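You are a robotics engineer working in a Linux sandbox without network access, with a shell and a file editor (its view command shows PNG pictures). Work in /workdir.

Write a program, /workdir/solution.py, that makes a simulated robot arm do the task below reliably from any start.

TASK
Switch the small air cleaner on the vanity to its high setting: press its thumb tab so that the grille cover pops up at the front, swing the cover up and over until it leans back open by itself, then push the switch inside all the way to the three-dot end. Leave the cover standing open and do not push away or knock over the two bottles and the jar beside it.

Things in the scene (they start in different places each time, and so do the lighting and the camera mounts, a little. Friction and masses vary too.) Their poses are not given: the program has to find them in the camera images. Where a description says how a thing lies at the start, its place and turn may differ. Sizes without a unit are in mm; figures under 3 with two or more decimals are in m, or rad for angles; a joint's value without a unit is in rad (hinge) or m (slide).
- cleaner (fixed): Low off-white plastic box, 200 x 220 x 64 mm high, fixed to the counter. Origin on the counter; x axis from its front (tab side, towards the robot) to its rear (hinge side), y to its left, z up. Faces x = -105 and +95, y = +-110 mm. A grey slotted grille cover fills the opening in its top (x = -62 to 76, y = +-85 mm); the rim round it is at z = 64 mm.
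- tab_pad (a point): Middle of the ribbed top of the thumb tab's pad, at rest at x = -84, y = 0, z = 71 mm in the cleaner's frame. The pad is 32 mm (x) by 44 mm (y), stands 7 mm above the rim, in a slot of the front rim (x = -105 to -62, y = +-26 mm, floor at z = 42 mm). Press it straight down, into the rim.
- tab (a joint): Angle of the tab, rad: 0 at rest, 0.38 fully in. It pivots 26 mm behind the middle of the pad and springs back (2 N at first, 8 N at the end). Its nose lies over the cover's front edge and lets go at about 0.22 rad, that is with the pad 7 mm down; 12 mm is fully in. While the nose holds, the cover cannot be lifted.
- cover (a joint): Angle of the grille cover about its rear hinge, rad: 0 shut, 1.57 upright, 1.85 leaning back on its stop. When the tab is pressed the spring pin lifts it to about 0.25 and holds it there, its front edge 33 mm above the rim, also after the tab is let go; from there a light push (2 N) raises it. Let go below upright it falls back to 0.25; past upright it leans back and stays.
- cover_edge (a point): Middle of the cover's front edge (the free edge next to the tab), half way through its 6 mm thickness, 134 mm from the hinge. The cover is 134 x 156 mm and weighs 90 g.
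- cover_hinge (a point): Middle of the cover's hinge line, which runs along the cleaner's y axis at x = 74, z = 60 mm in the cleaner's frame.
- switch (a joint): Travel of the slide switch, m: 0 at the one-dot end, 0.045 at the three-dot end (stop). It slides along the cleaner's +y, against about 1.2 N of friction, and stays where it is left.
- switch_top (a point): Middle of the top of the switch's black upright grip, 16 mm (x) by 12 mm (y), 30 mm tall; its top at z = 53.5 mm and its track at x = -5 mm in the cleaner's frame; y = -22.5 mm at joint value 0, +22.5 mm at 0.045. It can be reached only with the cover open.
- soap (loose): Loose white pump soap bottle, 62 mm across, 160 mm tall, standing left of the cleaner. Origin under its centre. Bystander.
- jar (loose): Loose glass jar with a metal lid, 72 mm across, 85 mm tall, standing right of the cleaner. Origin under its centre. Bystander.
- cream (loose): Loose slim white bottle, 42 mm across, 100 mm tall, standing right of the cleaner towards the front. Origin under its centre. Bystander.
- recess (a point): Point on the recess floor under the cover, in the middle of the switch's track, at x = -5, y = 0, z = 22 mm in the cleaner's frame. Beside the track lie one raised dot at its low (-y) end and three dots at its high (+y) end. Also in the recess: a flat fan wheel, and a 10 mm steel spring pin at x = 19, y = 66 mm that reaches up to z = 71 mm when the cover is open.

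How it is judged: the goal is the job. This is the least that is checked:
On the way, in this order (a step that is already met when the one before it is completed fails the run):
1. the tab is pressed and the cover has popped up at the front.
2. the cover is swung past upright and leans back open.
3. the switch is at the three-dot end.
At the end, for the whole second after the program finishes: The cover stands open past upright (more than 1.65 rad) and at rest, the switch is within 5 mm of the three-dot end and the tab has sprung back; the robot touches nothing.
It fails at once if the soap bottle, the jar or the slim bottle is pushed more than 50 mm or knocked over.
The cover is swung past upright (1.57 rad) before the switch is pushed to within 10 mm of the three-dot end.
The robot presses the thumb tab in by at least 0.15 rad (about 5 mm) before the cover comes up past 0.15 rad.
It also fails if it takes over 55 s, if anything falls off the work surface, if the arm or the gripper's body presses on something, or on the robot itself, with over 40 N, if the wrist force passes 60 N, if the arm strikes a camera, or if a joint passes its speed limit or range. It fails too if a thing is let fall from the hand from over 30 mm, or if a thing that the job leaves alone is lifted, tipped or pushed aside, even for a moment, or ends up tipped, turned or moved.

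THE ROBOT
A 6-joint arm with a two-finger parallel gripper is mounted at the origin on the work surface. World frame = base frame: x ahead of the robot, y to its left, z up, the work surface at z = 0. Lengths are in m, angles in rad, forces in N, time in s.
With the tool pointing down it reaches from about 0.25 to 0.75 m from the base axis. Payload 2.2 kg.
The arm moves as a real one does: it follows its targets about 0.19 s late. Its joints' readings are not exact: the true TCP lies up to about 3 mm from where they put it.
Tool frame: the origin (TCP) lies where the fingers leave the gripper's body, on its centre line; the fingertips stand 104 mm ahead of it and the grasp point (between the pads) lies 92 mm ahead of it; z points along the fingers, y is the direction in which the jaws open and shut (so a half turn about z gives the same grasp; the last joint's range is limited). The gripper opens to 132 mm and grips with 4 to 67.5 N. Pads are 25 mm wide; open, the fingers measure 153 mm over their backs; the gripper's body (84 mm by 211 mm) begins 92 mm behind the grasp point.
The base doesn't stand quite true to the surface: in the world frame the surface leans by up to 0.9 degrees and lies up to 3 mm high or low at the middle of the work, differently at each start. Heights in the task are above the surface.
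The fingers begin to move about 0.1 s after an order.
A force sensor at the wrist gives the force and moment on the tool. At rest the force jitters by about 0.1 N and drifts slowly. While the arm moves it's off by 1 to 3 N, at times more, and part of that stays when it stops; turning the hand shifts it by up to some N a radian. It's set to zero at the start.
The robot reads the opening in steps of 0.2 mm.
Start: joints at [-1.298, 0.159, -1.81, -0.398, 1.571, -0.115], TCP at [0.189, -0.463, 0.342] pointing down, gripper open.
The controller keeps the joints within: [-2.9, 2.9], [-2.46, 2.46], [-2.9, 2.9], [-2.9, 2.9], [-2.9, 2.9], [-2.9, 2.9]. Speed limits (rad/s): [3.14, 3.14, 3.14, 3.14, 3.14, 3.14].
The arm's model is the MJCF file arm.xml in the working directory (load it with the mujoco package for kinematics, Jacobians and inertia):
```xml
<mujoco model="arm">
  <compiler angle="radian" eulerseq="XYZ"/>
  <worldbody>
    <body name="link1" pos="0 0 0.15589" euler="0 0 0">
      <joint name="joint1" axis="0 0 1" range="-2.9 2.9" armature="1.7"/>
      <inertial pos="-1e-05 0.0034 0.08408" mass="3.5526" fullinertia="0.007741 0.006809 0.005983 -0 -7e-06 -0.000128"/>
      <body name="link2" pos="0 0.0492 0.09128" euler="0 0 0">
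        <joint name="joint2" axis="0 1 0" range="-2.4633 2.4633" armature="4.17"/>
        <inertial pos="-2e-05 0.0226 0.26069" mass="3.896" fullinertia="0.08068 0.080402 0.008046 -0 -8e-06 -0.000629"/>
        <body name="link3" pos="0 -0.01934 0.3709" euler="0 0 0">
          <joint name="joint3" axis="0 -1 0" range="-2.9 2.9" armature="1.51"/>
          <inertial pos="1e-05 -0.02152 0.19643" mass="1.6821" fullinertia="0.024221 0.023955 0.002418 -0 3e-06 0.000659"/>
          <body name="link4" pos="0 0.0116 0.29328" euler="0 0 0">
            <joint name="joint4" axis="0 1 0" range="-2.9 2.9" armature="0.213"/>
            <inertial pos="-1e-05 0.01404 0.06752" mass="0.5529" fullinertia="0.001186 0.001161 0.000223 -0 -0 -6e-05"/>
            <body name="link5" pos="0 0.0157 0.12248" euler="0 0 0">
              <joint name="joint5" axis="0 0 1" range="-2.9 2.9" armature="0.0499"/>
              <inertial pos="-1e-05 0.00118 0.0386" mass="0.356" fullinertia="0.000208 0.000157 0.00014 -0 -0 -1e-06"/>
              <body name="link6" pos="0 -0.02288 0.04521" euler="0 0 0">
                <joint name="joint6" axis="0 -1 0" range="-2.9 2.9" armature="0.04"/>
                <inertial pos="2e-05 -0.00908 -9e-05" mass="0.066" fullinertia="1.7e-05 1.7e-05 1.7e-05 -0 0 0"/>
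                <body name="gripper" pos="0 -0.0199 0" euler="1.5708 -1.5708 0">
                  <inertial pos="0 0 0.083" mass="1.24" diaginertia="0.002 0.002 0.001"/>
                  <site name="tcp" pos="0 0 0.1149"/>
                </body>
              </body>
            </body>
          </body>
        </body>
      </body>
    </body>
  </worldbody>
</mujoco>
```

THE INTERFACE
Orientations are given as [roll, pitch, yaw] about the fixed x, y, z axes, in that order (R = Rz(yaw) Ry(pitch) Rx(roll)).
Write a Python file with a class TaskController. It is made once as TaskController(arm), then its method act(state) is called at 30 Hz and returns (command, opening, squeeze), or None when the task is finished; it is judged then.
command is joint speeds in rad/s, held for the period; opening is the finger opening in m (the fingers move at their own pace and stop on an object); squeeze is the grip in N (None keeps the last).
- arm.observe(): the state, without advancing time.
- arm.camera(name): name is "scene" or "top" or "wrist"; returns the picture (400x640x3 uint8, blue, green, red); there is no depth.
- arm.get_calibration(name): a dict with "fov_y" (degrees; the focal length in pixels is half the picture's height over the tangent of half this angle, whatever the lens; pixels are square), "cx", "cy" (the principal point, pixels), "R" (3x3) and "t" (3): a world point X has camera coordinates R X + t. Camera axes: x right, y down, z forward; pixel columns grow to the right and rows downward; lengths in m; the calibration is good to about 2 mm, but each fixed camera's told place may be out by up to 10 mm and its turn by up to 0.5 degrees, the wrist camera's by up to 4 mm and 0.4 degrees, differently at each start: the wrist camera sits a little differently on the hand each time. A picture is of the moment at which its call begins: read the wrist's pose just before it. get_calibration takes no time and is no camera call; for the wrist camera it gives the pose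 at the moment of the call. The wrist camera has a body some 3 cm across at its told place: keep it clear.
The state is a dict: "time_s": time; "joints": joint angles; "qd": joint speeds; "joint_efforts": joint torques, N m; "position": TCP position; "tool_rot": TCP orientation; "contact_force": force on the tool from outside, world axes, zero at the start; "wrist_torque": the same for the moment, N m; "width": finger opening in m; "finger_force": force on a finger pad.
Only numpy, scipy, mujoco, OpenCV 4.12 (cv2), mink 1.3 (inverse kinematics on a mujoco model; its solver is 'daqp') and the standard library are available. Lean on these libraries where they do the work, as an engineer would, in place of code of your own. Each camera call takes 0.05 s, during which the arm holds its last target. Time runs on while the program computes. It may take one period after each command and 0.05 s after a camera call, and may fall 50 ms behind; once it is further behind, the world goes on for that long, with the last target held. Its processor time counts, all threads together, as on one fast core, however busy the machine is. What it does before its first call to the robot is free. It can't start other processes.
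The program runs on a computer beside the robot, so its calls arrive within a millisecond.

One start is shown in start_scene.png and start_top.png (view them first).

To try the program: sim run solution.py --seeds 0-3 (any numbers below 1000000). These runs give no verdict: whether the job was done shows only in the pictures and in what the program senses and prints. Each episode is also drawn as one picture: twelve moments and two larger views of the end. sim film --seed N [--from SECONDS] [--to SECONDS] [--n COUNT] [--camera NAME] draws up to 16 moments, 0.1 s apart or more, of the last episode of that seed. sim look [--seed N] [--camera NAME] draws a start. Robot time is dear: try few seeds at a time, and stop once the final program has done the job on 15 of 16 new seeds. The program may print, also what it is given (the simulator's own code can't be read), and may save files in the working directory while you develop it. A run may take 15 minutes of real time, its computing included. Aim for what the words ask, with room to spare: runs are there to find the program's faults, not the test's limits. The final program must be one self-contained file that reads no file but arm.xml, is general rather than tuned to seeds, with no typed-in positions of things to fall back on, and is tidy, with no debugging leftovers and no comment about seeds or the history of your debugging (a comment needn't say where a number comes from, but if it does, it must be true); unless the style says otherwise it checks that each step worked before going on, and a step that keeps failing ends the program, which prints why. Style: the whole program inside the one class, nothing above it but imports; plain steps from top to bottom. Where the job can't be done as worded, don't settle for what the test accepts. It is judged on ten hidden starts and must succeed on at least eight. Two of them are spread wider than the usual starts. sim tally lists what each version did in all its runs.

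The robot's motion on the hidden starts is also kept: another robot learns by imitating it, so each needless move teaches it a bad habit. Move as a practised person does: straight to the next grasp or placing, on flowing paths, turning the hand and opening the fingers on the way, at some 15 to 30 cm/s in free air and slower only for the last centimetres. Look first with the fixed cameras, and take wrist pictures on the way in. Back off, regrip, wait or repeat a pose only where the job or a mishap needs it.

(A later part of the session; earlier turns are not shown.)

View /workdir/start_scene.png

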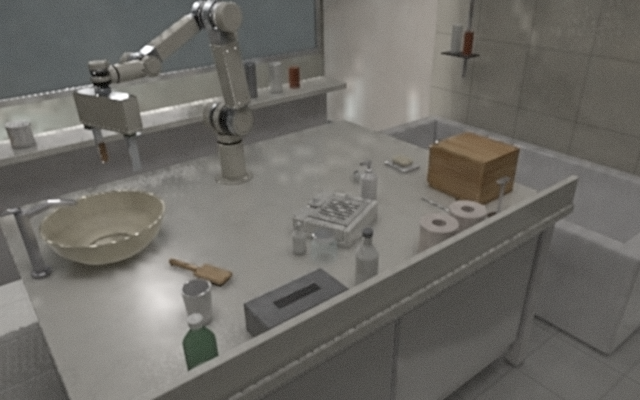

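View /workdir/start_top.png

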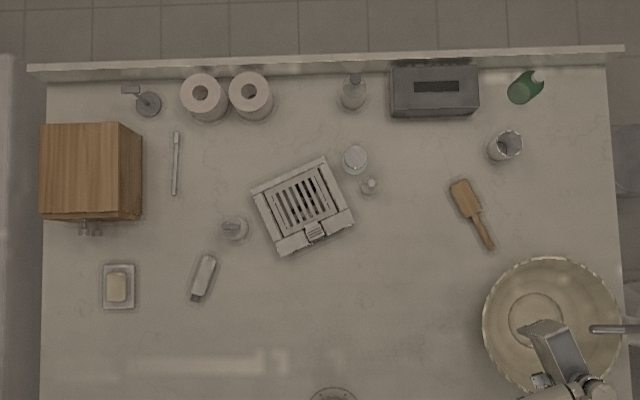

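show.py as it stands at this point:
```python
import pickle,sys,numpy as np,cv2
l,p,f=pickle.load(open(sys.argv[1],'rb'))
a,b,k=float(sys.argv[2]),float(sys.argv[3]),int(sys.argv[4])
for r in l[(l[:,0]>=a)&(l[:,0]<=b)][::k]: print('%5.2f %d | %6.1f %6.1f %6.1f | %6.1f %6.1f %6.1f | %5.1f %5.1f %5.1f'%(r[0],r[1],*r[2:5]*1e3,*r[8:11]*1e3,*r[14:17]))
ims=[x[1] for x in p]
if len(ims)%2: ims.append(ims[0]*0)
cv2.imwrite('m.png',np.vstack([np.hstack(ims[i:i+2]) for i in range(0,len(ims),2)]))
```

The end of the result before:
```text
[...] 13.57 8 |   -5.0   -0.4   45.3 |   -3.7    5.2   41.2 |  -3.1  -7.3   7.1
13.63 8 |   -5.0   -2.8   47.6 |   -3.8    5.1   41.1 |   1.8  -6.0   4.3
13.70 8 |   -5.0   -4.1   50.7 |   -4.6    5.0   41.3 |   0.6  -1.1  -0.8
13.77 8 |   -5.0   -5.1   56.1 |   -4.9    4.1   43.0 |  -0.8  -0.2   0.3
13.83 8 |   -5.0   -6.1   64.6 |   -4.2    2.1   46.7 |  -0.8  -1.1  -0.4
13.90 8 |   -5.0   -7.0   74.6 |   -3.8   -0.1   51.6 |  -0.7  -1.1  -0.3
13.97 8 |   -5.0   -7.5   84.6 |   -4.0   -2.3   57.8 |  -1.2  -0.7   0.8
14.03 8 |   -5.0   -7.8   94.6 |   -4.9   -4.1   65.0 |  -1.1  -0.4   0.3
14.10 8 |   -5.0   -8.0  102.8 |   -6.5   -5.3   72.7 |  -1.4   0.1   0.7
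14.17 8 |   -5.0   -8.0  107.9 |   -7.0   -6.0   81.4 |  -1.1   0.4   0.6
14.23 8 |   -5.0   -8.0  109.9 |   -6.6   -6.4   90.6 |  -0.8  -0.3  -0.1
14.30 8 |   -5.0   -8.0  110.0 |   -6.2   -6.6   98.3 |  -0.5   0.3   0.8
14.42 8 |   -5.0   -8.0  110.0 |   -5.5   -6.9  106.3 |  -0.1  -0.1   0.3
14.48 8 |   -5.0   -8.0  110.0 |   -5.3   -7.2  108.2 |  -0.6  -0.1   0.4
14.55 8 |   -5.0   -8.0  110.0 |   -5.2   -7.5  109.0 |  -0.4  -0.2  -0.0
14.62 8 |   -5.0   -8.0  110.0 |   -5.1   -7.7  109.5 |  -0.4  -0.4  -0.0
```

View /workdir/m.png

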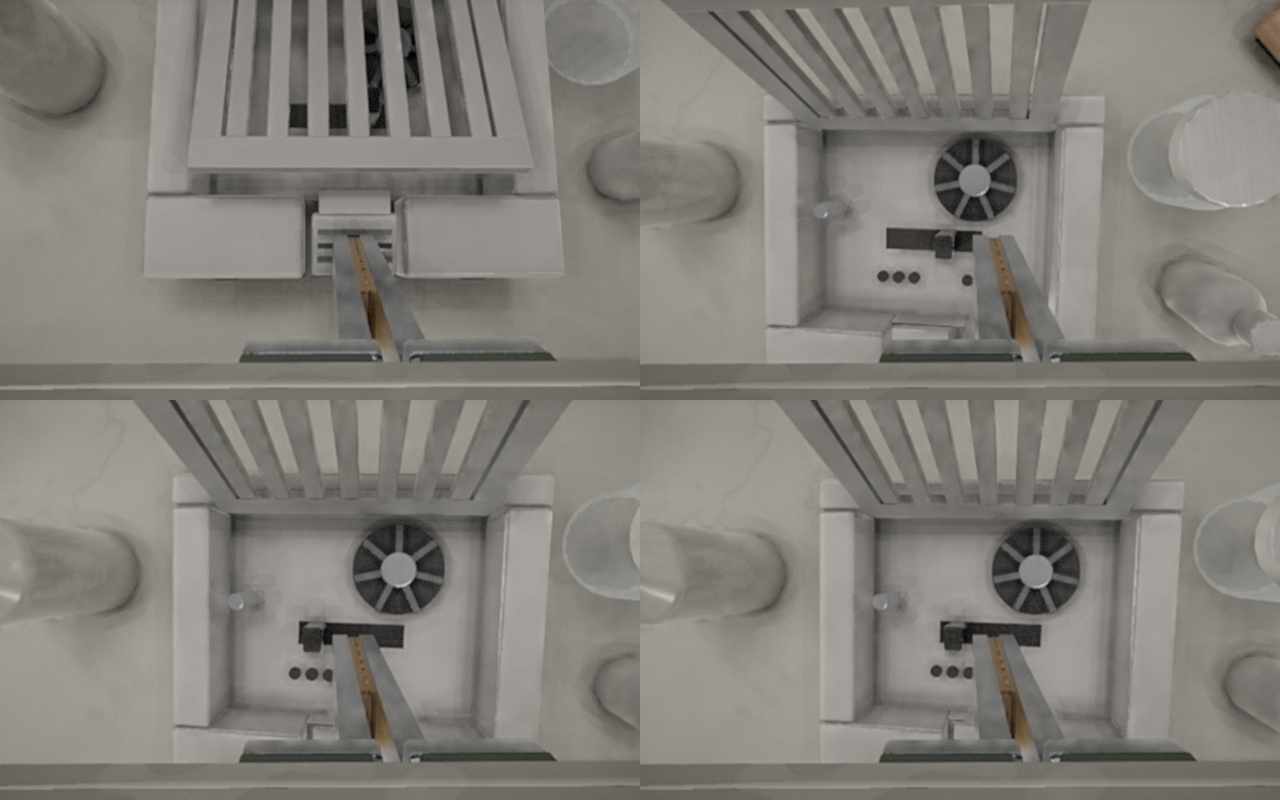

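```bash
cd /workdir; { cat base.py motion.py; cat <<'E'

    def run(s):
        s.frame=np.array([0,0,0,-.45]); s.best_frame=s.frame.copy(); s.joints.update(s.state['joints']); s.pose=s.pose_of_hand()
        for p in s.path(([.45,0,.2,.3,0,0],.3),([.44,0,.057,.38,0,0],.2)): yield s.command(p)
        for i,p in enumerate(s.path(([.345,0,.057,.38,0,0],.02))):
            yield s.command(p)
            e=s.state['joints']-s.joints.q
            if i%10==0: print(round(p[0],3),s.state['joints'].round(2),e.round(3),s.state['joint_efforts'].round(1),s.state['contact_force'].round(1))
            if i>30 and abs(e).max()>.025: print('blocked');return
E
} > probe4.py; sim run probe4.py --seeds 1
```

```text
seed 1: ran (5.97 s)
  peaks (forces smoothed over 0.04 s; joint_speed as a share of its limit): {'wrist_N': 1.57, 'joint_speed': 0.46}
  printed:
    0.44 [-0.61  0.65 -2.63 -2.09  1.63 -0.15] [ 0.008 -0.073  0.01   0.08  -0.002  0.001] [ -2.8 -14.3  -1.7  -5.    0.7  -0.7] [-0.5 -0.5 -0.7]
    0.433 [-0.61  0.72 -2.65 -2.18  1.63 -0.16] [ 0.007 -0.013  0.013  0.02  -0.001  0.002] [-5.4 -6.4 -3.4 -5.1  0.7 -0.7] [-0.2  0.4  0.4]
    0.426 [-0.62  0.74 -2.67 -2.22  1.63 -0.16] [ 0.002 -0.007  0.013  0.018 -0.001  0.002] [-5.2 -5.8 -3.7 -5.   0.7 -0.7] [0.  0.3 0.1]
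    0.42 [-0.63  0.75 -2.69 -2.25  1.64 -0.16] [ 0.002 -0.008  0.014  0.019 -0.001  0.002] [-5.3 -5.5 -4.  -5.1  0.7 -0.7] [0.3 0.3 0.4]
    0.413 [-0.63  0.76 -2.72 -2.29  1.64 -0.17] [ 0.002 -0.009  0.014  0.02  -0.001  0.002] [-5.3 -5.3 -4.3 -5.1  0.7 -0.7] [ 0.2  0.7 -0.2]
    0.406 [-0.63  0.78 -2.74 -2.33  1.64 -0.17] [ 0.002 -0.01   0.014  0.022 -0.001  0.002] [-5.3 -5.1 -4.7 -5.1  0.7 -0.7] [-0.1  0.5 -0.1]
    0.4 [-0.64  0.8  -2.77 -2.37  1.64 -0.17] [ 0.002 -0.012  0.014  0.024 -0.001  0.002] [-5.3 -4.9 -5.1 -5.1  0.7 -0.7] [0.1 0.2 0.4]
    blocked
seed 1 drawn, picture: /workdir/pics/film_9_1.png
1 run
```

```bash
cd /workdir; cat > solution.py <<'E'
import cv2
import mink
import mujoco
import numpy as np
from scipy.interpolate import PchipInterpolator
from scipy.spatial.transform import Rotation


class TaskController:
    """Opens the air cleaner and sets its switch to high, using the shut fingers as one finger.

    A frame is the cleaner's (x, y, z, yaw) in the world.
    A pose is the hand's (x, y, z, tilt, roll, yaw) in the cleaner's frame. Its point is the toe:
    the middle of the fingertip's edge on the camera's side. A positive tilt points the fingers
    towards the hinge, a positive roll towards the three dots.
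    """

    DT = 1 / 30
    ATTEMPTS = 3
    ACCELERATION = 0.7
    SQUEEZE = 30.0

    # The fingertip: the toe, and the end of the orange pads as the wrist camera sees it (tool frame).
    TOE = np.array([0.0125, 0.0, 0.104])
    PAD_END = np.array([0.0115, 0.0, 0.104])
    TIP_WIDTH = 0.025
    TIP_THICKNESS = 0.021

    # The cleaner, in its own frame.
    RIM_Z = 0.064
    HINGE = np.array([0.074, 0.0, 0.060])
    COVER_LENGTH = 0.134
    COVER_HALF_THICKNESS = 0.003
    POPPED = 0.15  # the cover counts as popped up above this angle
    TAB_TRAVEL = 0.38
    PRESSED_PAD = np.array([-0.0914, 0.0, 0.0606])  # a point on the pad when the tab is fully in
    LANE_Y = -0.046  # clear of the tab, and behind the switch at its one-dot end
    SWITCH_X = -0.005
    SWITCH_END_Y = 0.0165  # the pushed face of the grip at the three-dot end

    # Dark marks on the cleaner's top: (x0, x1, y0, y1) in mm.
    SLOTS = [(-44, 56, y - 4.5, y + 4.5) for y in (-47.5, -28.5, -9.5, 9.5, 28.5, 47.5)]
    SLITS = [(-44, 56, 62, 64), (-44, 56, -64, -62)]
    SEAMS = [(-62, 76, 78, 85), (-62, 76, -85, -78), (75, 77, -110, 110),
             (-63, -60.5, 18, 110), (-63, -60.5, -110, -18),
             (-105, -62, 22, 26), (-105, -62, -26, -22)]
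    COARSE, FINE = 0.003, 0.0015  # pixel sizes of the flattened views

    def __init__(self, arm):
        self.arm = arm
        cv2.setNumThreads(1)
        self.joints = mink.Configuration(mujoco.MjModel.from_xml_path("arm.xml"))
        self.tcp_task = mink.FrameTask("tcp", "site", position_cost=1.0, orientation_cost=0.3)

        marks = self.SLOTS + self.SLITS + self.SEAMS
        self.yaws = np.radians(np.arange(-84, 85, 3))
        self.coarse_patterns = [self.pattern(marks, self.COARSE, 47, yaw) for yaw in self.yaws]
        self.fine_pattern = self.pattern(marks, self.FINE, 68)
        self.grille_pattern = self.pattern(self.SLOTS + self.SLITS, self.FINE, 46)

        self.speed = 0.0
        self.force_bias = np.zeros(3)
        self.mount_shift = np.zeros(3)
        self.cover = 0.0
        self.commands = self.run()

    def act(self, state):
        self.state = state
        # The bias creeps after the reading, so it follows drift but not a contact.
        self.force_bias += np.clip(state["contact_force"] - self.force_bias, -0.02, 0.02)
        return next(self.commands, None)

    # ------------------------------------------------------------------ the job

    def run(self):
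        if not any(self.find_cleaner() for _ in range(self.ATTEMPTS)):
            print("Stopped: the top camera does not show the cleaner.")
            return
        for step, problem in (
            (self.fly_in, "the wrist camera does not show the cleaner"),
            (self.press_tab, "pressing the tab does not pop the cover up"),
            (self.swing_cover, "the cover does not stay open"),
            (self.push_switch, "the switch does not reach its three-dot end"),
        ):
            for attempt in range(self.ATTEMPTS):
                if (yield from step(attempt)):
                    break
            else:
                print(f"Stopped: {problem}.")
                return
        print("Done: the cover is open and the switch is at the three-dot end.")

    def find_cleaner(self):
        """Search the arm's reach in the top picture for the cleaner's slots and seams."""
        centre = np.array([0.55, 0.0, self.RIM_Z])
        view = self.flatten(self.photo("top"), centre, np.eye(3), self.COARSE, 140)
        scores = np.array([cv2.matchTemplate(view, p, cv2.TM_CCOEFF_NORMED) for p in self.coarse_patterns])
        turn, row, col = np.unravel_index(scores.argmax(), scores.shape)
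        x, y = centre[:2] + (np.array([col, row]) - scores.shape[1] // 2) * self.COARSE

        self.frame = np.array([x, y, 0.0, self.yaws[turn]])
        self.best_frame = self.frame.copy()
        self.joints.update(self.state["joints"])
        self.pose = self.measured_pose()
        # Close to the base the hand tilts less, so that the elbow does not fold up.
        reach = np.linalg.norm(self.to_world(self.PRESSED_PAD)[:2])
        self.tilt = np.interp(reach, [0.39, 0.44], [0.2, self.TAB_TRAVEL])
        return scores.max() > 0.45

    def fly_in(self, attempt):
        """Head for the tab, and correct the cleaner's frame from a wrist picture on the way down."""
        if attempt == 0:
            yield from self.move(((-0.085, -0.02, 0.205, 0.7 * self.tilt, 0, 0), 0.30),
                                 ((-0.062, 0, 0.150, self.tilt, 0, 0), 0.20), flow_on=True)
        else:
            yield from self.move(((-0.075, 0, 0.16 + 0.02 * attempt, self.tilt, 0, 0), 0.15))
        state = self.arm.observe()
        photo = self.photo("wrist")
        return self.align_wrist_camera(photo, state) and self.refine_frame(photo)

    def press_tab(self, attempt):
        """Press the tab in to its stop, let go, and see that the cover has popped up.

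        The pad swings forwards as it sinks and friction locks it under a vertical push,
        so the finger goes down on a slant, as the pad does.
        """
        def slant(z):
            return -0.071 - 0.003 * attempt - 0.84 * (0.080 - z), 0, z, self.tilt, 0, 0

        if (yield from self.move((slant(0.092), 0.15), (slant(0.087), 0.06), (slant(0.071), 0.04),
                                 (slant(0.051), 0.015), force_limit=10)):
            # The toe rests on the pressed pad, which gives the cleaner's height.
            dx, _, dz = self.measured_pose()[:3] - self.PRESSED_PAD
            rise = dz - dx * np.tan(self.TAB_TRAVEL)
            if abs(rise) < 0.008:
                self.frame[2] += rise
                self.best_frame[2] += rise
                self.pose[2] -= rise
        yield from self.move(((-0.080, 0, 0.087, self.tilt, 0, 0), 0.12))
        self.look_at_cover()
        return self.cover is not None and self.cover > self.POPPED

    def swing_cover(self, attempt):
        """Slip the toe under the cover's edge beside the tab, carry it past upright, and head for the switch."""
        if self.cover is not None and self.cover < self.POPPED and not (yield from self.press_tab(0)):
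            return False

        def under_edge(angle, depth, tilt=self.tilt):
            """The pose that has the cover's lower edge `depth` up the finger from the toe."""
            corner = [-self.COVER_LENGTH, self.LANE_Y, -self.COVER_HALF_THICKNESS]
            edge = self.HINGE + Rotation.from_euler("y", angle).apply(corner)
            return *(edge + depth * np.array([np.sin(tilt), 0, -np.cos(tilt)])), tilt, 0, 0

        # The tilted fingertip skims the rim and stops just short of the edge.
        low = self.RIM_Z + 0.003 + self.TIP_WIDTH * np.sin(self.tilt)
        depth = (under_edge(0.22, 0)[2] - low) / np.cos(self.tilt)
        # Up to about 0.7 rad friction keeps the edge from sliding, so the finger keeps to its arc.
        blocked = yield from self.move(
            ((-0.071, -0.036, 0.084, self.tilt, 0, 0), 0.12),
            ((-0.064, self.LANE_Y, low, self.tilt, 0, 0), 0.06),
            (under_edge(0.22, depth), 0.03),
            (under_edge(0.25, depth), 0.03),
            (under_edge(0.35, depth - 0.0005), 0.05),
            (under_edge(0.50, depth - 0.0010), 0.08),
            (under_edge(0.70, depth), 0.11),
            (under_edge(0.95, 0.018), 0.15),
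            (under_edge(1.30, 0.022, (self.tilt + 0.17) / 2), 0.17),
            (under_edge(1.68, 0.022, 0.17), 0.15), force_limit=25)
        if not blocked:
            yield from self.move(((0.030, self.LANE_Y, 0.155, 0.17, 0.06, 0), 0.20),
                                 (self.switch_pose(self.LANE_Y, 0.115), 0.17), flow_on=True)
            self.look_at_cover()
            if self.cover is None:
                return True
        yield from self.move(((-0.085, self.LANE_Y, max(self.pose[2], 0.12), self.tilt, 0, 0), 0.12))
        yield from self.settle()
        self.look_at_cover()
        return False

    def push_switch(self, attempt):
        """Reach in behind the switch, push until it stops where its end is, and lift the hand out."""
        end = self.SWITCH_END_Y - self.TIP_THICKNESS / 2
        low = 0.042 - 0.002 * attempt
        if attempt > 0:
            yield from self.move((self.switch_pose(self.LANE_Y, 0.09), 0.15))
        stopped = yield from self.move((self.switch_pose(self.LANE_Y - 0.002, 0.065), 0.15),
                                       (self.switch_pose(self.LANE_Y, low + 0.002), 0.07),
                                       (self.switch_pose(self.LANE_Y + 0.010, low), 0.05),
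                                       (self.switch_pose(end - 0.007, low), 0.07),
                                       (self.switch_pose(end + 0.010, low), 0.014), force_limit=7)
        y, z = self.measured_pose()[1:3]
        yield from self.move((self.switch_pose(y - 0.005, z + 0.004), 0.06),
                             (self.switch_pose(y - 0.012, 0.115), 0.18))
        yield from self.settle()
        return stopped and abs(y - end) < 0.004

    def switch_pose(self, y, z):
        """A pose over the switch's track, rolled to keep the gripper's body away from the soap bottle."""
        return self.SWITCH_X + self.TIP_WIDTH / 2, y, z, 0.17, 0.14, 0

    # ------------------------------------------------------------------ motion

    def move(self, *legs, force_limit=np.inf, flow_on=False):
        """Go through the legs, each a (pose, speed), on one smooth curve. True if a force ended the move.

        With flow_on the hand does not brake at the end, and the next move takes its speed over.
        """
        poses = np.array([self.pose, *(pose for pose, _ in legs)])
        weights = np.array([1, 1, 1, 0.15, 0.15, 0.15])  # a radian counts as this many metres
        knots = np.r_[0, np.cumsum(np.linalg.norm(np.diff(poses, axis=0) * weights, axis=1) + 1e-6)]
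        curve = PchipInterpolator(knots, poses)
        u = np.linspace(0, knots[-1], 400)
        ds = np.linalg.norm(np.diff(curve(u), axis=0) * weights, axis=1)
        s = np.r_[0, np.cumsum(ds)]

        limits = np.array([speed for _, speed in legs])[np.searchsorted(knots[1:-1], u)]
        limits[0] = self.speed
        limits[-1] *= flow_on
        speeds = np.sqrt((limits ** 2 + 2 * self.ACCELERATION * np.abs(s[:, None] - s)).min(axis=1))
        times = np.r_[0, np.cumsum(2 * ds / (speeds[1:] + speeds[:-1] + 1e-9))]
        ticks = np.linspace(0, times[-1], int(np.ceil(times[-1] / self.DT)) + 1)[1:]

        self.speed = 0.0
        for pose in curve(np.interp(ticks, times, u)):
            if np.linalg.norm(self.state["contact_force"] - self.force_bias) > force_limit:
                return True
            yield self.command(pose)
        self.speed = speeds[-1]
        return False

    def settle(self):
        """Let the arm catch up with its target."""
        for _ in range(6):
            yield self.command(self.pose)

    def command(self, pose):
        """The command that brings the joint targets to a pose. Corrections of the frame are eased in."""
        self.pose = np.array(pose)
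        self.frame += 0.15 * (self.best_frame - self.frame)
        tilt, roll, yaw = pose[3:]
        turn = Rotation.from_euler("ZYX", [self.frame[3] + yaw, -tilt, roll + np.pi]).as_matrix()
        tcp = self.to_world(pose[:3]) - turn @ self.TOE
        self.tcp_task.set_target(mink.SE3.from_rotation_and_translation(mink.SO3.from_matrix(turn), tcp))
        before = self.joints.q
        for _ in range(2):
            velocity = mink.solve_ik(self.joints, [self.tcp_task], self.DT, "daqp", damping=1e-6)
            self.joints.integrate_inplace(velocity, self.DT)
        return (self.joints.q - before) / self.DT, 0.0, self.SQUEEZE

    def measured_pose(self):
        turn = Rotation.from_euler("xyz", self.state["tool_rot"]).as_matrix()
        toe = self.axes().T @ (self.state["position"] + turn @ self.TOE - self.frame[:3])
        yaw, pitch, roll = Rotation.from_matrix(self.axes().T @ turn @ np.diag([1, -1, -1])).as_euler("ZYX")
        return np.array([*toe, -pitch, roll, yaw])

    def axes(self):
        return Rotation.from_euler("z", self.frame[3]).as_matrix()

    def to_world(self, point):
        return self.frame[:3] + self.axes() @ point

    # ------------------------------------------------------------------ vision

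    def photo(self, name):
        """A picture with its camera: (image, K, R, t)."""
        cal = self.arm.get_calibration(name)
        image = self.arm.camera(name)
        f = image.shape[0] / 2 / np.tan(np.radians(cal["fov_y"]) / 2)
        K = np.array([[f, 0, cal["cx"]], [0, f, cal["cy"]], [0, 0, 1]])
        return image, K, np.array(cal["R"]), np.array(cal["t"])

    def align_wrist_camera(self, photo, state):
        """Find how far the wrist camera sits from its told place, from where it sees the orange pads end."""
        image, K, R, t = photo
        point = R @ (state["position"] + Rotation.from_euler("xyz", state["tool_rot"]).apply(self.PAD_END)) + t
        expected = (K @ point)[:2] / point[2]
        left, top = np.rint(expected - 20).astype(int)
        blue, _, red = cv2.split(np.float32(image[top:top + 50, left:left + 40]))
        orange = (red - blue) / (red + blue + 10)
        plain, full = np.percentile(orange, [50, 97])
        pads = orange > (plain + full) / 2
        row = np.argmax(pads.sum(axis=1) >= 6)
        if full - plain < 0.1 or row == 0:
            return False
        seen = [left + np.nonzero(pads[row:row + 3])[1].mean(), top + row - 0.5]
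        self.mount_shift[:2] = (seen - expected) * point[2] / K[0, 0]
        return True

    def refine_frame(self, photo):
        """Fit the pattern of the cleaner's top to a wrist picture: place, turn and, from its size, height."""
        half, margin = len(self.fine_pattern) // 2, 30
        origin = self.to_world([0, 0, self.RIM_Z])
        view = self.flatten(photo, origin, self.axes(), self.FINE, half + margin)
        col, row = cv2.minMaxLoc(cv2.matchTemplate(view, self.fine_pattern, cv2.TM_CCOEFF_NORMED))[3]
        try:
            score, warp = cv2.findTransformECC(
                self.fine_pattern, view, np.float32([[1, 0, col], [0, 1, row]]), cv2.MOTION_AFFINE,
                (cv2.TERM_CRITERIA_COUNT | cv2.TERM_CRITERIA_EPS, 25, 1e-4), None, 3)
        except cv2.error:
            return False
        if score < 0.7 or abs(warp[1, 1] - 1) > 0.05:
            return False
        _, _, R, t = photo
        eye = -R.T @ (t + self.mount_shift)
        seen = origin + self.axes()[:, :2] @ (warp @ [half, half, 1] - half - margin) * self.FINE
        centre = eye + (seen - eye) / warp[1, 1] - [0, 0, self.RIM_Z]
        turn = np.arctan2(warp[1, 0] - warp[0, 1], warp[0, 0] + warp[1, 1])
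        self.best_frame = np.array([*centre, self.frame[3] + turn])
        return True

    def look_at_cover(self):
        """Set self.cover to the grille's angle in a wrist picture, or to None if it is not over the recess."""
        photo = self.photo("wrist")
        angles, scores = np.r_[0:0.4:0.025, 0.4:1.21:0.1], []
        for angle in angles:
            axes = self.axes() @ Rotation.from_euler("y", angle).as_matrix()
            origin = self.to_world(self.HINGE) + axes @ [-self.HINGE[0], 0, self.COVER_HALF_THICKNESS]
            view = self.flatten(photo, origin, axes, self.FINE, len(self.grille_pattern) // 2 + 1)
            scores.append(cv2.matchTemplate(view, self.grille_pattern, cv2.TM_CCOEFF_NORMED).max())
        self.cover = angles[np.argmax(scores)] if max(scores) > 0.45 else None

    def flatten(self, photo, origin, axes, pixel, half):
        """The dark lines of a picture as they lie on a plane: columns along its x axis, rows along its y axis."""
        image, K, R, t = photo
        corner = origin - half * pixel * (axes[:, 0] + axes[:, 1])
        homography = K @ np.column_stack([R @ axes[:, :2] * pixel, R @ corner + t + self.mount_shift])
        view = cv2.warpPerspective(image, homography, (2 * half + 1,) * 2, borderMode=cv2.BORDER_REPLICATE,
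                                   flags=cv2.INTER_LINEAR | cv2.WARP_INVERSE_MAP)
        darkness = -np.log(np.float32(cv2.cvtColor(view, cv2.COLOR_BGR2GRAY)) + 8)
        return np.clip(self.band_pass(darkness, pixel), -0.15, 0.15)

    def pattern(self, marks, pixel, half, yaw=0.0):
        """The marks as `flatten` would show them with the cleaner turned by yaw."""
        size, oversampling = 2 * half + 1, 8
        image = np.zeros((size * oversampling,) * 2, np.uint8)
        turn = Rotation.from_euler("z", yaw).as_matrix()[:2, :2]
        for x0, x1, y0, y1 in marks:
            corners = np.array([[x0, y0], [x1, y0], [x1, y1], [x0, y1]]) / 1000 @ turn.T
            cv2.fillConvexPoly(image, np.int32(np.rint(corners / pixel * oversampling + (len(image) - 1) / 2)), 1)
        return self.band_pass(cv2.resize(np.float32(image), (size, size), interpolation=cv2.INTER_AREA), pixel)

    @staticmethod
    def band_pass(image, pixel):
        return cv2.GaussianBlur(image, (0, 0), 0.7) - cv2.GaussianBlur(image, (0, 0), 0.009 / pixel)
E
cat > hooks.py <<'E'


Base = TaskController
class TaskController(Base):
    def __init__(s, arm):
        super().__init__(arm); s.log=[]; s.pics=[]; s.ph=0
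        np.set_printoptions(precision=4,suppress=True,linewidth=150)
    def act(s,st):
        import pickle
        r=super().act(st)
        s.log.append(np.r_[st['time_s'],s.ph,s.pose,s.measured_pose(),s.axes().T@(st['contact_force']-s.force_bias),st['joints']])
        if r is None:
            ph=s.photo('wrist'); L=np.array(s.log)
            print('peaks',[round(np.linalg.norm(L[L[:,1]==k,14:17],axis=1).max(),1) for k in np.unique(L[:,1])],'q3',L[:,19].min().round(2),'q4',L[:,20].min().round(2))
            pickle.dump((L,s.pics,s.frame),open('d/r_%d_%d.pkl'%(s.frame[0]*1000,s.frame[1]*1000),'wb'))
        return r
    def photo(s,n):
        p=super().photo(n)
        if n=='wrist': s.pics.append((p[1:],p[0]))
        return p
    def move(s,*a,**k):
        s.ph+=1; z=s.best_frame[2]
        r=yield from super().move(*a,**k)
        if r: print(' stop ph',s.ph,(s.measured_pose()[:3]*1e3).round(1), 'rise %.1f'%(1e3*((s.measured_pose()-np.r_[s.PRESSED_PAD,0,0,0])@[-.4,0,1,0,0,0])) if s.pose[0]<-.06 else '')
        return r
    def refine_frame(s,p):
        r=super().refine_frame(p); print(r,s.frame,s.best_frame,'shift',(s.mount_shift*1e3).round(1),'tilt %.2f'%s.tilt); return r
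    def look_at_cover(s):
        sc=[]; m=cv2.matchTemplate
        def f(*a): r=m(*a); sc.append(r.max()); return r
        cv2.matchTemplate=f; super().look_at_cover(); cv2.matchTemplate=m
        print(' cover',s.cover,'%.2f'%max(sc))
E
cat solution.py hooks.py > dev.py; sim run dev.py --seeds 0-3
```

```text
seed 0: ran (13.65 s)
  peaks (forces smoothed over 0.04 s; joint_speed as a share of its limit): {'wrist_N': 14.17, 'joint_speed': 0.44}
  printed:
    True [ 0.571  -0.096   0.     -0.4189] [ 0.5667 -0.0968  0.0049 -0.4245] shift [1.6 2.7 0. ] tilt 0.38
     stop ph 2 [-88.6   0.2  59. ] rise -2.7
     cover 0.275 0.81
     cover None 0.13
     stop ph 6 [ 8.8  5.1 43.3] 
    Done: the cover is open and the switch is at the three-dot end.
    peaks [np.float64(3.0), np.float64(9.9), np.float64(13.3), np.float64(2.9), np.float64(2.9), np.float64(5.4), np.float64(11.9)] q3 -2.49 q4 -2.0
seed 1: ran (13.95 s)
  peaks (forces smoothed over 0.04 s; joint_speed as a share of its limit): {'wrist_N': 13.93, 'joint_speed': 0.38}
  printed:
    True [0.61   0.135  0.     0.6807] [ 0.6197  0.1205 -0.0003  0.6769] shift [-2.3  2.2  0. ] tilt 0.38
     stop ph 2 [-85.   -0.8  63.8] rise 0.6
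     cover 0.25 0.84
     cover None 0.14
     stop ph 6 [ 8.1  5.8 43.2] 
    Done: the cover is open and the switch is at the three-dot end.
    peaks [np.float64(3.8), np.float64(9.3), np.float64(12.6), np.float64(3.7), np.float64(3.4), np.float64(6.9), np.float64(13.7)] q3 -2.22 q4 -1.6
seed 2: ran (13.68 s)
  peaks (forces smoothed over 0.04 s; joint_speed as a share of its limit): {'wrist_N': 12.75, 'joint_speed': 0.38}
  printed:
    True [ 0.631  -0.009   0.     -0.3142] [ 0.622  -0.0118  0.     -0.2942] shift [1.2 3.2 0. ] tilt 0.38
     stop ph 2 [-84.8  -1.2  63.3] rise 0.0
     cover 0.25 0.83
     cover None 0.11
     stop ph 6 [ 8.7  6.3 43.3] 
    Done: the cover is open and the switch is at the three-dot end.
    peaks [np.float64(3.5), np.float64(9.7), np.float64(11.9), np.float64(2.8), np.float64(2.5), np.float64(6.3), np.float64(10.8)] q3 -2.31 q4 -1.83
seed 3: ran (14.28 s)
  peaks (forces smoothed over 0.04 s; joint_speed as a share of its limit): {'wrist_N': 10.22, 'joint_speed': 0.46}
  printed:
    True [ 0.583  -0.012   0.     -0.0524] [ 0.5835 -0.0048  0.0024 -0.0635] shift [0.7 0.7 0. ] tilt 0.38
     cover 0.25 0.82
     cover None 0.11
     stop ph 6 [ 8.4  5.7 43. ] 
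    Done: the cover is open and the switch is at the three-dot end.
    peaks [np.float64(3.6), np.float64(5.6), np.float64(8.1), np.float64(2.5), np.float64(3.0), np.float64(6.4), np.float64(9.2)] q3 -2.5 q4 -2.05
seed 0 drawn, picture: /workdir/pics/film_13_0.png
seed 1 drawn, picture: /workdir/pics/film_13_1.png
seed 2 drawn, picture: /workdir/pics/film_13_2.png
seed 3 drawn, picture: /workdir/pics/film_13_3.png
4 run
```

```bash
cd /workdir; ls d; python show.py d/r_583*.pkl 2.4 14 3
```

View /workdir/pics/film_13_1.png

```text
p0_0.pkl
p0_1.pkl
p1_0.pkl
p1_1.pkl
p2_563.pkl
p3_567.pkl
r_566_-96.pkl
r_583_-4.pkl
r_619_120.pkl
r_622_-11.pkl
 2.42 1 |  -67.8   -4.5  167.7 |  -82.7  -22.1  206.5 |  -0.2  -0.2   3.2
 2.52 1 |  -62.0   -0.0  150.0 |  -73.4  -12.6  192.4 |  -1.0  -0.0   0.4
 2.67 2 |  -61.4   -0.0  135.0 |  -64.8   -6.9  166.7 |   1.0   0.8  -3.3
 2.77 2 |  -61.1   -0.0  120.1 |  -62.1   -5.1  153.8 |   0.2  -0.4  -0.6
 2.87 2 |  -60.9   -0.0  105.1 |  -60.2   -3.5  141.2 |   0.2  -0.3  -0.6
 2.97 2 |  -60.9   -0.0   93.7 |  -59.3   -2.1  127.3 |   0.5  -0.6  -0.9
 3.07 2 |  -63.6    0.0   88.5 |  -59.1   -1.2  113.4 |  -0.7  -1.0   0.1
 3.17 2 |  -66.6    0.0   85.2 |  -59.9   -0.6  102.7 |  -0.0   0.5  -0.9
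 3.27 2 |  -69.2    0.0   82.1 |  -62.1   -0.2   96.0 |   0.2   0.1  -0.5
 3.37 2 |  -71.8    0.0   79.1 |  -64.7   -0.1   91.1 |  -0.4  -0.4  -0.4
 3.47 2 |  -74.3    0.0   76.0 |  -67.5   -0.1   86.2 |  -0.3   0.1  -0.1
 3.57 2 |  -76.9    0.0   73.0 |  -70.4    0.0   81.7 |  -0.7   0.3   0.5
 3.67 2 |  -78.8    0.0   70.7 |  -73.2    0.1   77.9 |   0.2   0.0   0.3
 3.77 2 |  -79.8    0.0   69.5 |  -75.7    0.2   74.5 |   1.4   0.1   1.5
 3.87 2 |  -80.8    0.0   68.4 |  -77.1    0.3   72.7 |   0.8  -0.0   1.2
 3.97 2 |  -81.7    0.0   67.2 |  -78.4    0.4   71.1 |   1.1  -0.2   1.7
 4.07 2 |  -82.7    0.0   66.1 |  -79.6    0.5   69.8 |   1.4  -0.4   1.7
 4.17 2 |  -83.7    0.0   64.9 |  -80.7    0.6   68.5 |   1.3   0.1   1.7
 4.27 2 |  -84.6    0.0   63.8 |  -81.7    0.6   67.3 |   1.6   0.1   1.8
 4.37 2 |  -85.6    0.0   62.6 |  -82.7    0.6   66.0 |   1.1  -0.3   1.9
 4.47 2 |  -86.6    0.0   61.5 |  -83.8    0.7   64.7 |   0.7   0.2   2.4
 4.57 2 |  -87.5    0.0   60.3 |  -84.8    0.8   63.6 |   0.6   0.2   2.4
 4.67 2 |  -88.5    0.0   59.2 |  -85.7    0.8   62.5 |   0.7   0.0   2.4
 4.77 2 |  -89.4    0.0   58.0 |  -86.7    0.9   61.3 |   0.3  -0.0   2.1
 4.87 2 |  -90.4    0.0   56.9 |  -87.7    1.0   60.1 |   0.4   0.4   2.3
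 4.97 2 |  -91.4    0.0   55.8 |  -88.6    0.8   59.0 |   0.4   0.8   2.4
 5.07 2 |  -92.3    0.0   54.6 |  -89.6    0.5   57.8 |   1.0   0.6   2.7
 5.17 2 |  -93.3    0.0   53.5 |  -90.5    0.2   56.7 |   0.6   0.6   2.5
 5.27 2 |  -94.3    0.0   52.3 |  -91.4   -0.1   55.6 |   0.9   0.3   2.5
 5.37 2 |  -95.2    0.0   51.2 |  -92.1   -0.2   54.8 |   1.2   0.7   4.0
 5.47 3 |  -94.8    0.0   52.4 |  -92.3   -0.3   54.5 |   1.6   0.6   6.8
 5.57 3 |  -91.6    0.0   59.9 |  -92.4   -0.3   54.5 |   2.3   0.6   7.1
 5.67 3 |  -86.9    0.0   70.8 |  -93.2   -0.3   54.2 |   1.3  -0.6   5.3
 5.77 3 |  -82.4    0.0   81.3 |  -94.8   -0.2   56.1 |  -0.5  -0.4   1.2
 5.87 3 |  -80.2    0.0   86.6 |  -91.4   -0.3   64.4 |  -0.7   1.5   0.4
 6.02 4 |  -79.9   -1.5   87.0 |  -86.2   -0.7   76.3 |  -1.0  -0.7  -1.3
 6.12 4 |  -79.0   -9.6   86.8 |  -84.0   -0.9   80.6 |  -0.5  -0.5  -1.0
 6.22 4 |  -76.4  -21.2   86.1 |  -81.8   -3.5   83.6 |  -1.7   0.3  -1.0
 6.32 4 |  -72.6  -32.2   84.7 |  -79.4  -10.6   85.0 |  -1.6   0.3  -1.3
 6.42 4 |  -69.9  -38.5   82.9 |  -76.0  -20.7   86.0 |  -0.3   0.2  -1.8
 6.52 4 |  -67.8  -42.9   79.4 |  -71.7  -30.4   87.8 |  -1.3  -1.0  -0.8
 6.62 4 |  -64.4  -46.0   76.3 |  -68.8  -37.4   86.2 |  -0.4  -0.0  -0.1
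 6.72 4 |  -61.3  -46.0   76.3 |  -67.1  -42.2   81.3 |  -0.8  -0.3  -1.4
 6.82 4 |  -58.3  -46.0   76.3 |  -64.2  -44.8   78.6 |  -0.6  -0.7  -1.2
 6.92 4 |  -55.3  -46.0   76.3 |  -60.5  -45.8   78.3 |   0.1  -0.5  -0.7
 7.02 4 |  -53.0  -46.0   77.2 |  -57.6  -46.3   77.7 |  -0.1  -0.5  -0.6
 7.12 4 |  -52.5  -46.0   80.3 |  -54.9  -46.7   77.6 |   0.0   0.0  -0.9
 7.22 4 |  -51.4  -46.0   84.9 |  -53.8  -46.9   76.7 |  -0.2  -0.3  -0.9
 7.32 4 |  -50.2  -46.0   89.8 |  -53.5  -47.0   77.5 |  -0.8  -0.2  -1.2
 7.42 4 |  -48.7  -46.0   94.9 |  -52.0  -47.2   82.6 |  -1.4   1.1  -1.3
 7.52 4 |  -46.0  -46.0  102.3 |  -50.2  -47.5   88.7 |  -0.3   0.8  -1.7
 7.62 4 |  -42.8  -46.0  109.6 |  -48.0  -47.7   95.2 |  -0.7  -0.3  -1.2
 7.72 4 |  -38.5  -46.0  117.8 |  -45.3  -47.6  102.3 |  -0.6  -1.0  -0.8
 7.82 4 |  -32.5  -46.0  127.0 |  -42.1  -47.6  109.6 |  -0.9  -1.2  -0.3
 7.92 4 |  -25.1  -46.0  135.2 |  -37.7  -47.6  117.7 |  -1.0  -0.2  -0.0
 8.02 4 |  -13.2  -46.0  143.4 |  -31.8  -47.6  126.3 |  -2.2  -0.7   0.8
 8.12 4 |   -0.0  -46.0  150.4 |  -23.7  -47.6  134.8 |  -1.3  -0.7   1.0
 8.22 4 |   14.5  -46.0  157.7 |  -12.8  -47.7  142.9 |  -2.5  -0.2  -0.1
 8.32 4 |   28.7  -46.0  163.8 |   -0.4  -47.7  149.5 |  -1.0  -0.3   0.4
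 8.42 4 |   43.3  -46.0  167.5 |   13.3  -47.8  155.7 |  -0.8  -0.8  -0.5
 8.52 4 |   57.3  -46.0  169.5 |   28.4  -48.0  164.6 |   1.7  -0.3   0.5
 8.62 4 |   71.4  -46.0  171.1 |   43.6  -48.0  172.5 |  -0.1  -0.0   0.1
 8.72 4 |   83.4  -46.0  171.8 |   57.5  -48.0  175.7 |  -0.1  -0.1  -1.7
 8.82 4 |   88.9  -46.0  171.8 |   71.0  -48.1  177.7 |   0.3   0.2  -0.7
 8.92 5 |   87.9  -46.0  171.8 |   81.7  -48.1  179.1 |   1.4  -0.6  -0.4
 9.02 5 |   80.2  -46.0  171.5 |   87.0  -48.0  179.5 |   1.4   0.1  -0.2
 9.12 5 |   66.0  -46.0  169.5 |   86.5  -47.8  178.1 |   0.8  -0.1  -0.2
 9.22 5 |   47.8  -46.0  164.2 |   79.1  -45.9  172.0 |   0.9   0.9  -0.7
 9.32 5 |   31.1  -46.0  155.7 |   65.6  -42.5  167.0 |  -0.1  -0.9  -0.0
 9.42 5 |   19.9  -46.0  144.4 |   50.3  -41.6  162.3 |  -1.8   0.9   0.5
 9.52 5 |   12.5  -46.0  130.2 |   35.8  -41.7  154.5 |  -0.1  -0.6   0.8
 9.62 5 |    7.5  -46.0  115.0 |   24.5  -41.8  143.8 |  -0.6  -0.0  -1.0
 9.77 6 |    7.5  -47.3  100.2 |   14.2  -42.4  129.4 |  -0.1   0.4   0.3
 9.87 6 |    7.5  -47.9   85.4 |   11.6  -43.1  118.9 |   0.1   0.3   0.4
 9.97 6 |    7.5  -48.0   71.4 |   10.8  -43.8  106.1 |   0.3  -0.8  -1.3
10.07 6 |    7.5  -48.0   62.8 |   10.4  -44.3   91.9 |   0.5   1.3  -0.6
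10.17 6 |    7.5  -47.7   55.9 |    9.9  -44.4   79.0 |  -0.2   0.6  -1.1
10.27 6 |    7.5  -47.1   49.0 |    9.8  -44.5   69.3 |   1.0  -0.4   0.1
10.37 6 |    7.5  -45.1   43.4 |    9.6  -45.2   60.6 |  -0.9   0.7  -0.7
10.47 6 |    7.5  -40.3   42.3 |    8.9  -45.4   52.3 |  -0.1   0.3  -1.0
10.57 6 |    7.5  -35.3   42.0 |    8.3  -45.3   46.8 |   0.2   0.3  -0.7
10.67 6 |    7.5  -28.5   42.0 |    8.3  -43.7   44.5 |   0.0  -0.5  -0.7
10.77 6 |    7.5  -21.6   42.0 |    8.5  -38.2   43.8 |  -0.5  -1.1   0.4
10.87 6 |    7.5  -14.7   42.0 |    8.7  -31.3   43.6 |  -0.6  -1.3   0.6
10.97 6 |    7.5   -7.7   42.0 |    8.8  -23.6   43.6 |   0.2  -1.2   1.1
11.07 6 |    7.5   -1.6   42.0 |    8.8  -16.0   43.5 |   0.7  -0.6   0.6
11.17 6 |    7.5    0.2   42.0 |    8.7   -8.8   43.3 |   0.8  -0.6   0.2
11.27 6 |    7.5    1.6   42.0 |    8.5   -3.5   43.1 |   0.6  -0.6   0.1
11.37 6 |    7.5    3.0   42.0 |    8.3   -0.6   43.0 |   1.0  -0.4   0.7
11.47 6 |    7.5    4.4   42.0 |    8.3    1.2   42.9 |   0.3  -0.6   0.3
11.57 6 |    7.5    5.7   42.0 |    8.3    2.6   42.9 |   0.4  -0.4   0.6
11.67 6 |    7.5    7.1   42.0 |    8.3    4.0   42.9 |   0.8  -0.7   0.3
11.77 6 |    7.5    8.5   42.0 |    8.3    5.4   42.9 |   0.5  -0.8   0.2
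11.87 6 |    7.5    9.9   42.0 |    8.3    5.7   42.9 |  -0.4  -4.8   1.5
11.97 7 |    7.5    8.9   42.5 |    8.3    5.8   42.9 |  -1.9  -7.5   2.6
12.07 7 |    7.5    3.5   44.7 |    8.4    5.7   42.9 |  -2.2  -8.3   3.1
12.17 7 |    7.5   -0.2   49.6 |    8.3    5.8   42.9 |  -2.0  -8.3   3.1
12.27 7 |    7.5   -3.1   61.4 |    7.8    5.7   43.1 |   2.3  -1.8  -1.6
12.37 7 |    7.5   -5.2   78.7 |    5.2    5.0   46.4 |  -0.2   1.6  -2.3
12.47 7 |    7.5   -6.0   96.3 |    3.5    2.2   57.2 |  -0.7   0.8  -1.9
12.57 7 |    7.5   -6.2  108.9 |    3.7    0.0   72.4 |   0.3   0.3  -0.6
12.67 7 |    7.5   -6.3  114.6 |    4.6   -1.2   88.4 |   0.2   1.5   0.4
12.77 7 |    7.5   -6.3  115.0 |    5.0   -1.7  100.6 |   0.0   0.6  -0.3
12.87 7 |    7.5   -6.3  115.0 |    5.7   -2.6  108.0 |  -0.2   0.8  -0.4
```

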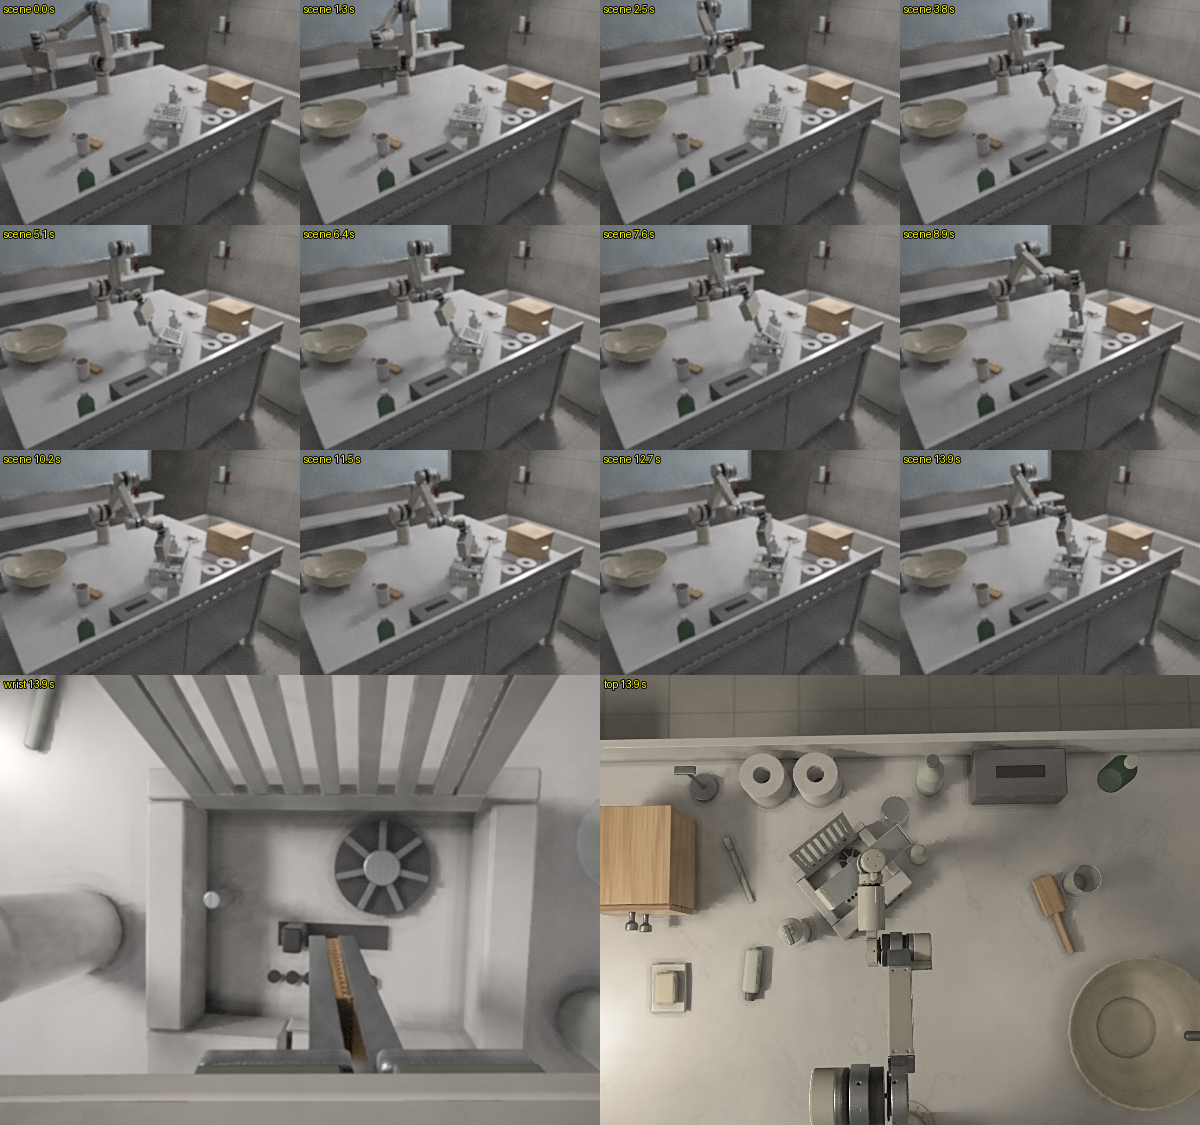

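```bash
cd /workdir; python - <<'E'
s=open('solution.py').read()
s=s.replace("(slant(0.051), 0.015)","(slant(0.042), 0.016)").replace("abs(rise) < 0.008","abs(rise) < 0.012")
s=s.replace("self.switch_pose(self.LANE_Y - 0.002, 0.065)","self.switch_pose(self.LANE_Y - 0.004, 0.065)").replace("self.switch_pose(self.LANE_Y, low + 0.002)","self.switch_pose(self.LANE_Y - 0.002, low + 0.002)")
s=s.replace("y, z, 0.17, 0.14, 0","y, z, 0.17, 0.10, 0").replace("0.17, 0.06, 0)","0.17, 0.04, 0)")
open('solution.py','w').write(s)
h=open('hooks.py').read().replace("[round(np.linalg.norm(L[L[:,1]==k,14:17],axis=1).max(),1) for k in np.unique(L[:,1])]","np.round([np.linalg.norm(L[L[:,1]==k,14:17],axis=1).max() for k in np.unique(L[:,1])],1)")
open('hooks.py','w').write(h)
E
cat solution.py hooks.py > dev.py
{ cat dev.py; cat <<'E'
    def find_cleaner(s):
        r=super().find_cleaner(); s.tilt=.2; return r
E
} > dev_low.py
{ cat dev.py; cat <<'E'
    def fly_in(s,a):
        r=yield from super().fly_in(a); return r and a>0
    def press_tab(s,a):
        r=yield from super().press_tab(a); return r
    def swing_cover(s,a):
        d=np.r_[s.axes()@[-.022,0,0],0] if a==0 else 0
        s.best_frame=s.best_frame+d
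        lk=s.look_at_cover
        def look():
            nonlocal d
            s.best_frame=s.best_frame-d; s.frame=s.frame-d; s.pose[:3]+=s.axes().T@(np.zeros(4)+d)[:3]; d=0; lk()
        s.look_at_cover=look
        r=yield from super().swing_cover(a); s.look_at_cover=lk; return r
    def push_switch(s,a):
        r=yield from super().push_switch(a); return r and a>0
E
} > dev_fault.py
sim run dev_low.py --seeds 9-10; sim run dev_fault.py --seeds 11
```

```text
seed 9: ran (13.38 s)
  peaks (forces smoothed over 0.04 s; joint_speed as a share of its limit): {'wrist_N': 17.19, 'joint_speed': 0.34}
  printed:
    True [ 0.517  -0.072   0.      0.2094] [ 0.5097 -0.0766  0.0029  0.23  ] shift [2.5 0.7 0. ] tilt 0.20
     stop ph 2 [-87.4  -0.8  60.4] rise -1.8
     cover 0.275 0.83
     cover None 0.09
     stop ph 6 [ 8.1  5.8 42.8] 
    Done: the cover is open and the switch is at the three-dot end.
    peaks [ 3.1  8.4 17.1  2.7  3.5  6.  13. ] q3 -2.54 q4 -1.59
seed 10: ran (12.77 s, 0.05 s of it while the program computed)
  peaks (forces smoothed over 0.04 s; joint_speed as a share of its limit): {'wrist_N': 13.76, 'joint_speed': 0.31}
  printed:
    True [ 0.52  -0.147  0.    -0.733] [ 0.5251 -0.1526  0.0011 -0.6997] shift [-2.3  2.2  0. ] tilt 0.20
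     stop ph 2 [-82.7  -0.9  65.5] rise 1.4
     cover 0.225 0.82
     cover None 0.12
     stop ph 6 [ 8.7  5.2 43.1] 
    Done: the cover is open and the switch is at the three-dot end.
    peaks [ 2.9  9.6 10.5  2.4  3.   5.7 14.1] q3 -2.41 q4 -1.52
seed 9 drawn, picture: /workdir/pics/film_15_9.png
seed 10 drawn, picture: /workdir/pics/film_15_10.png
2 run
seed 11: ran (22.7 s)
  peaks (forces smoothed over 0.04 s; joint_speed as a share of its limit): {'wrist_N': 14.9, 'joint_speed': 0.47}
  printed:
    True [ 0.496  -0.084   0.     -0.3665] [ 0.5133 -0.0861 -0.0032 -0.3554] shift [2.1 3.2 0. ] tilt 0.29
    True [ 0.5099 -0.0856 -0.0026 -0.3576] [ 0.5123 -0.0862 -0.0008 -0.3548] shift [1.9 3.2 0. ] tilt 0.29
     stop ph 3 [-87.8   0.2  59.5] rise -2.5
     cover 0.25 0.80
     cover 0.225 0.87
     cover 0.25 0.89
     cover None 0.07
     stop ph 10 [ 8.5  6.5 43. ] 
     stop ph 13 [ 8.6  6.5 41. ] 
    Done: the cover is open and the switch is at the three-dot end.
    peaks [ 2.9  2.1  9.7 14.7  2.2  2.6  2.1  3.6  2.4  5.8 10.8  2.5  5.2 10.1] q3 -2.65 q4 -1.99
seed 11 drawn, picture: /workdir/pics/film_16_11.png
1 run
```

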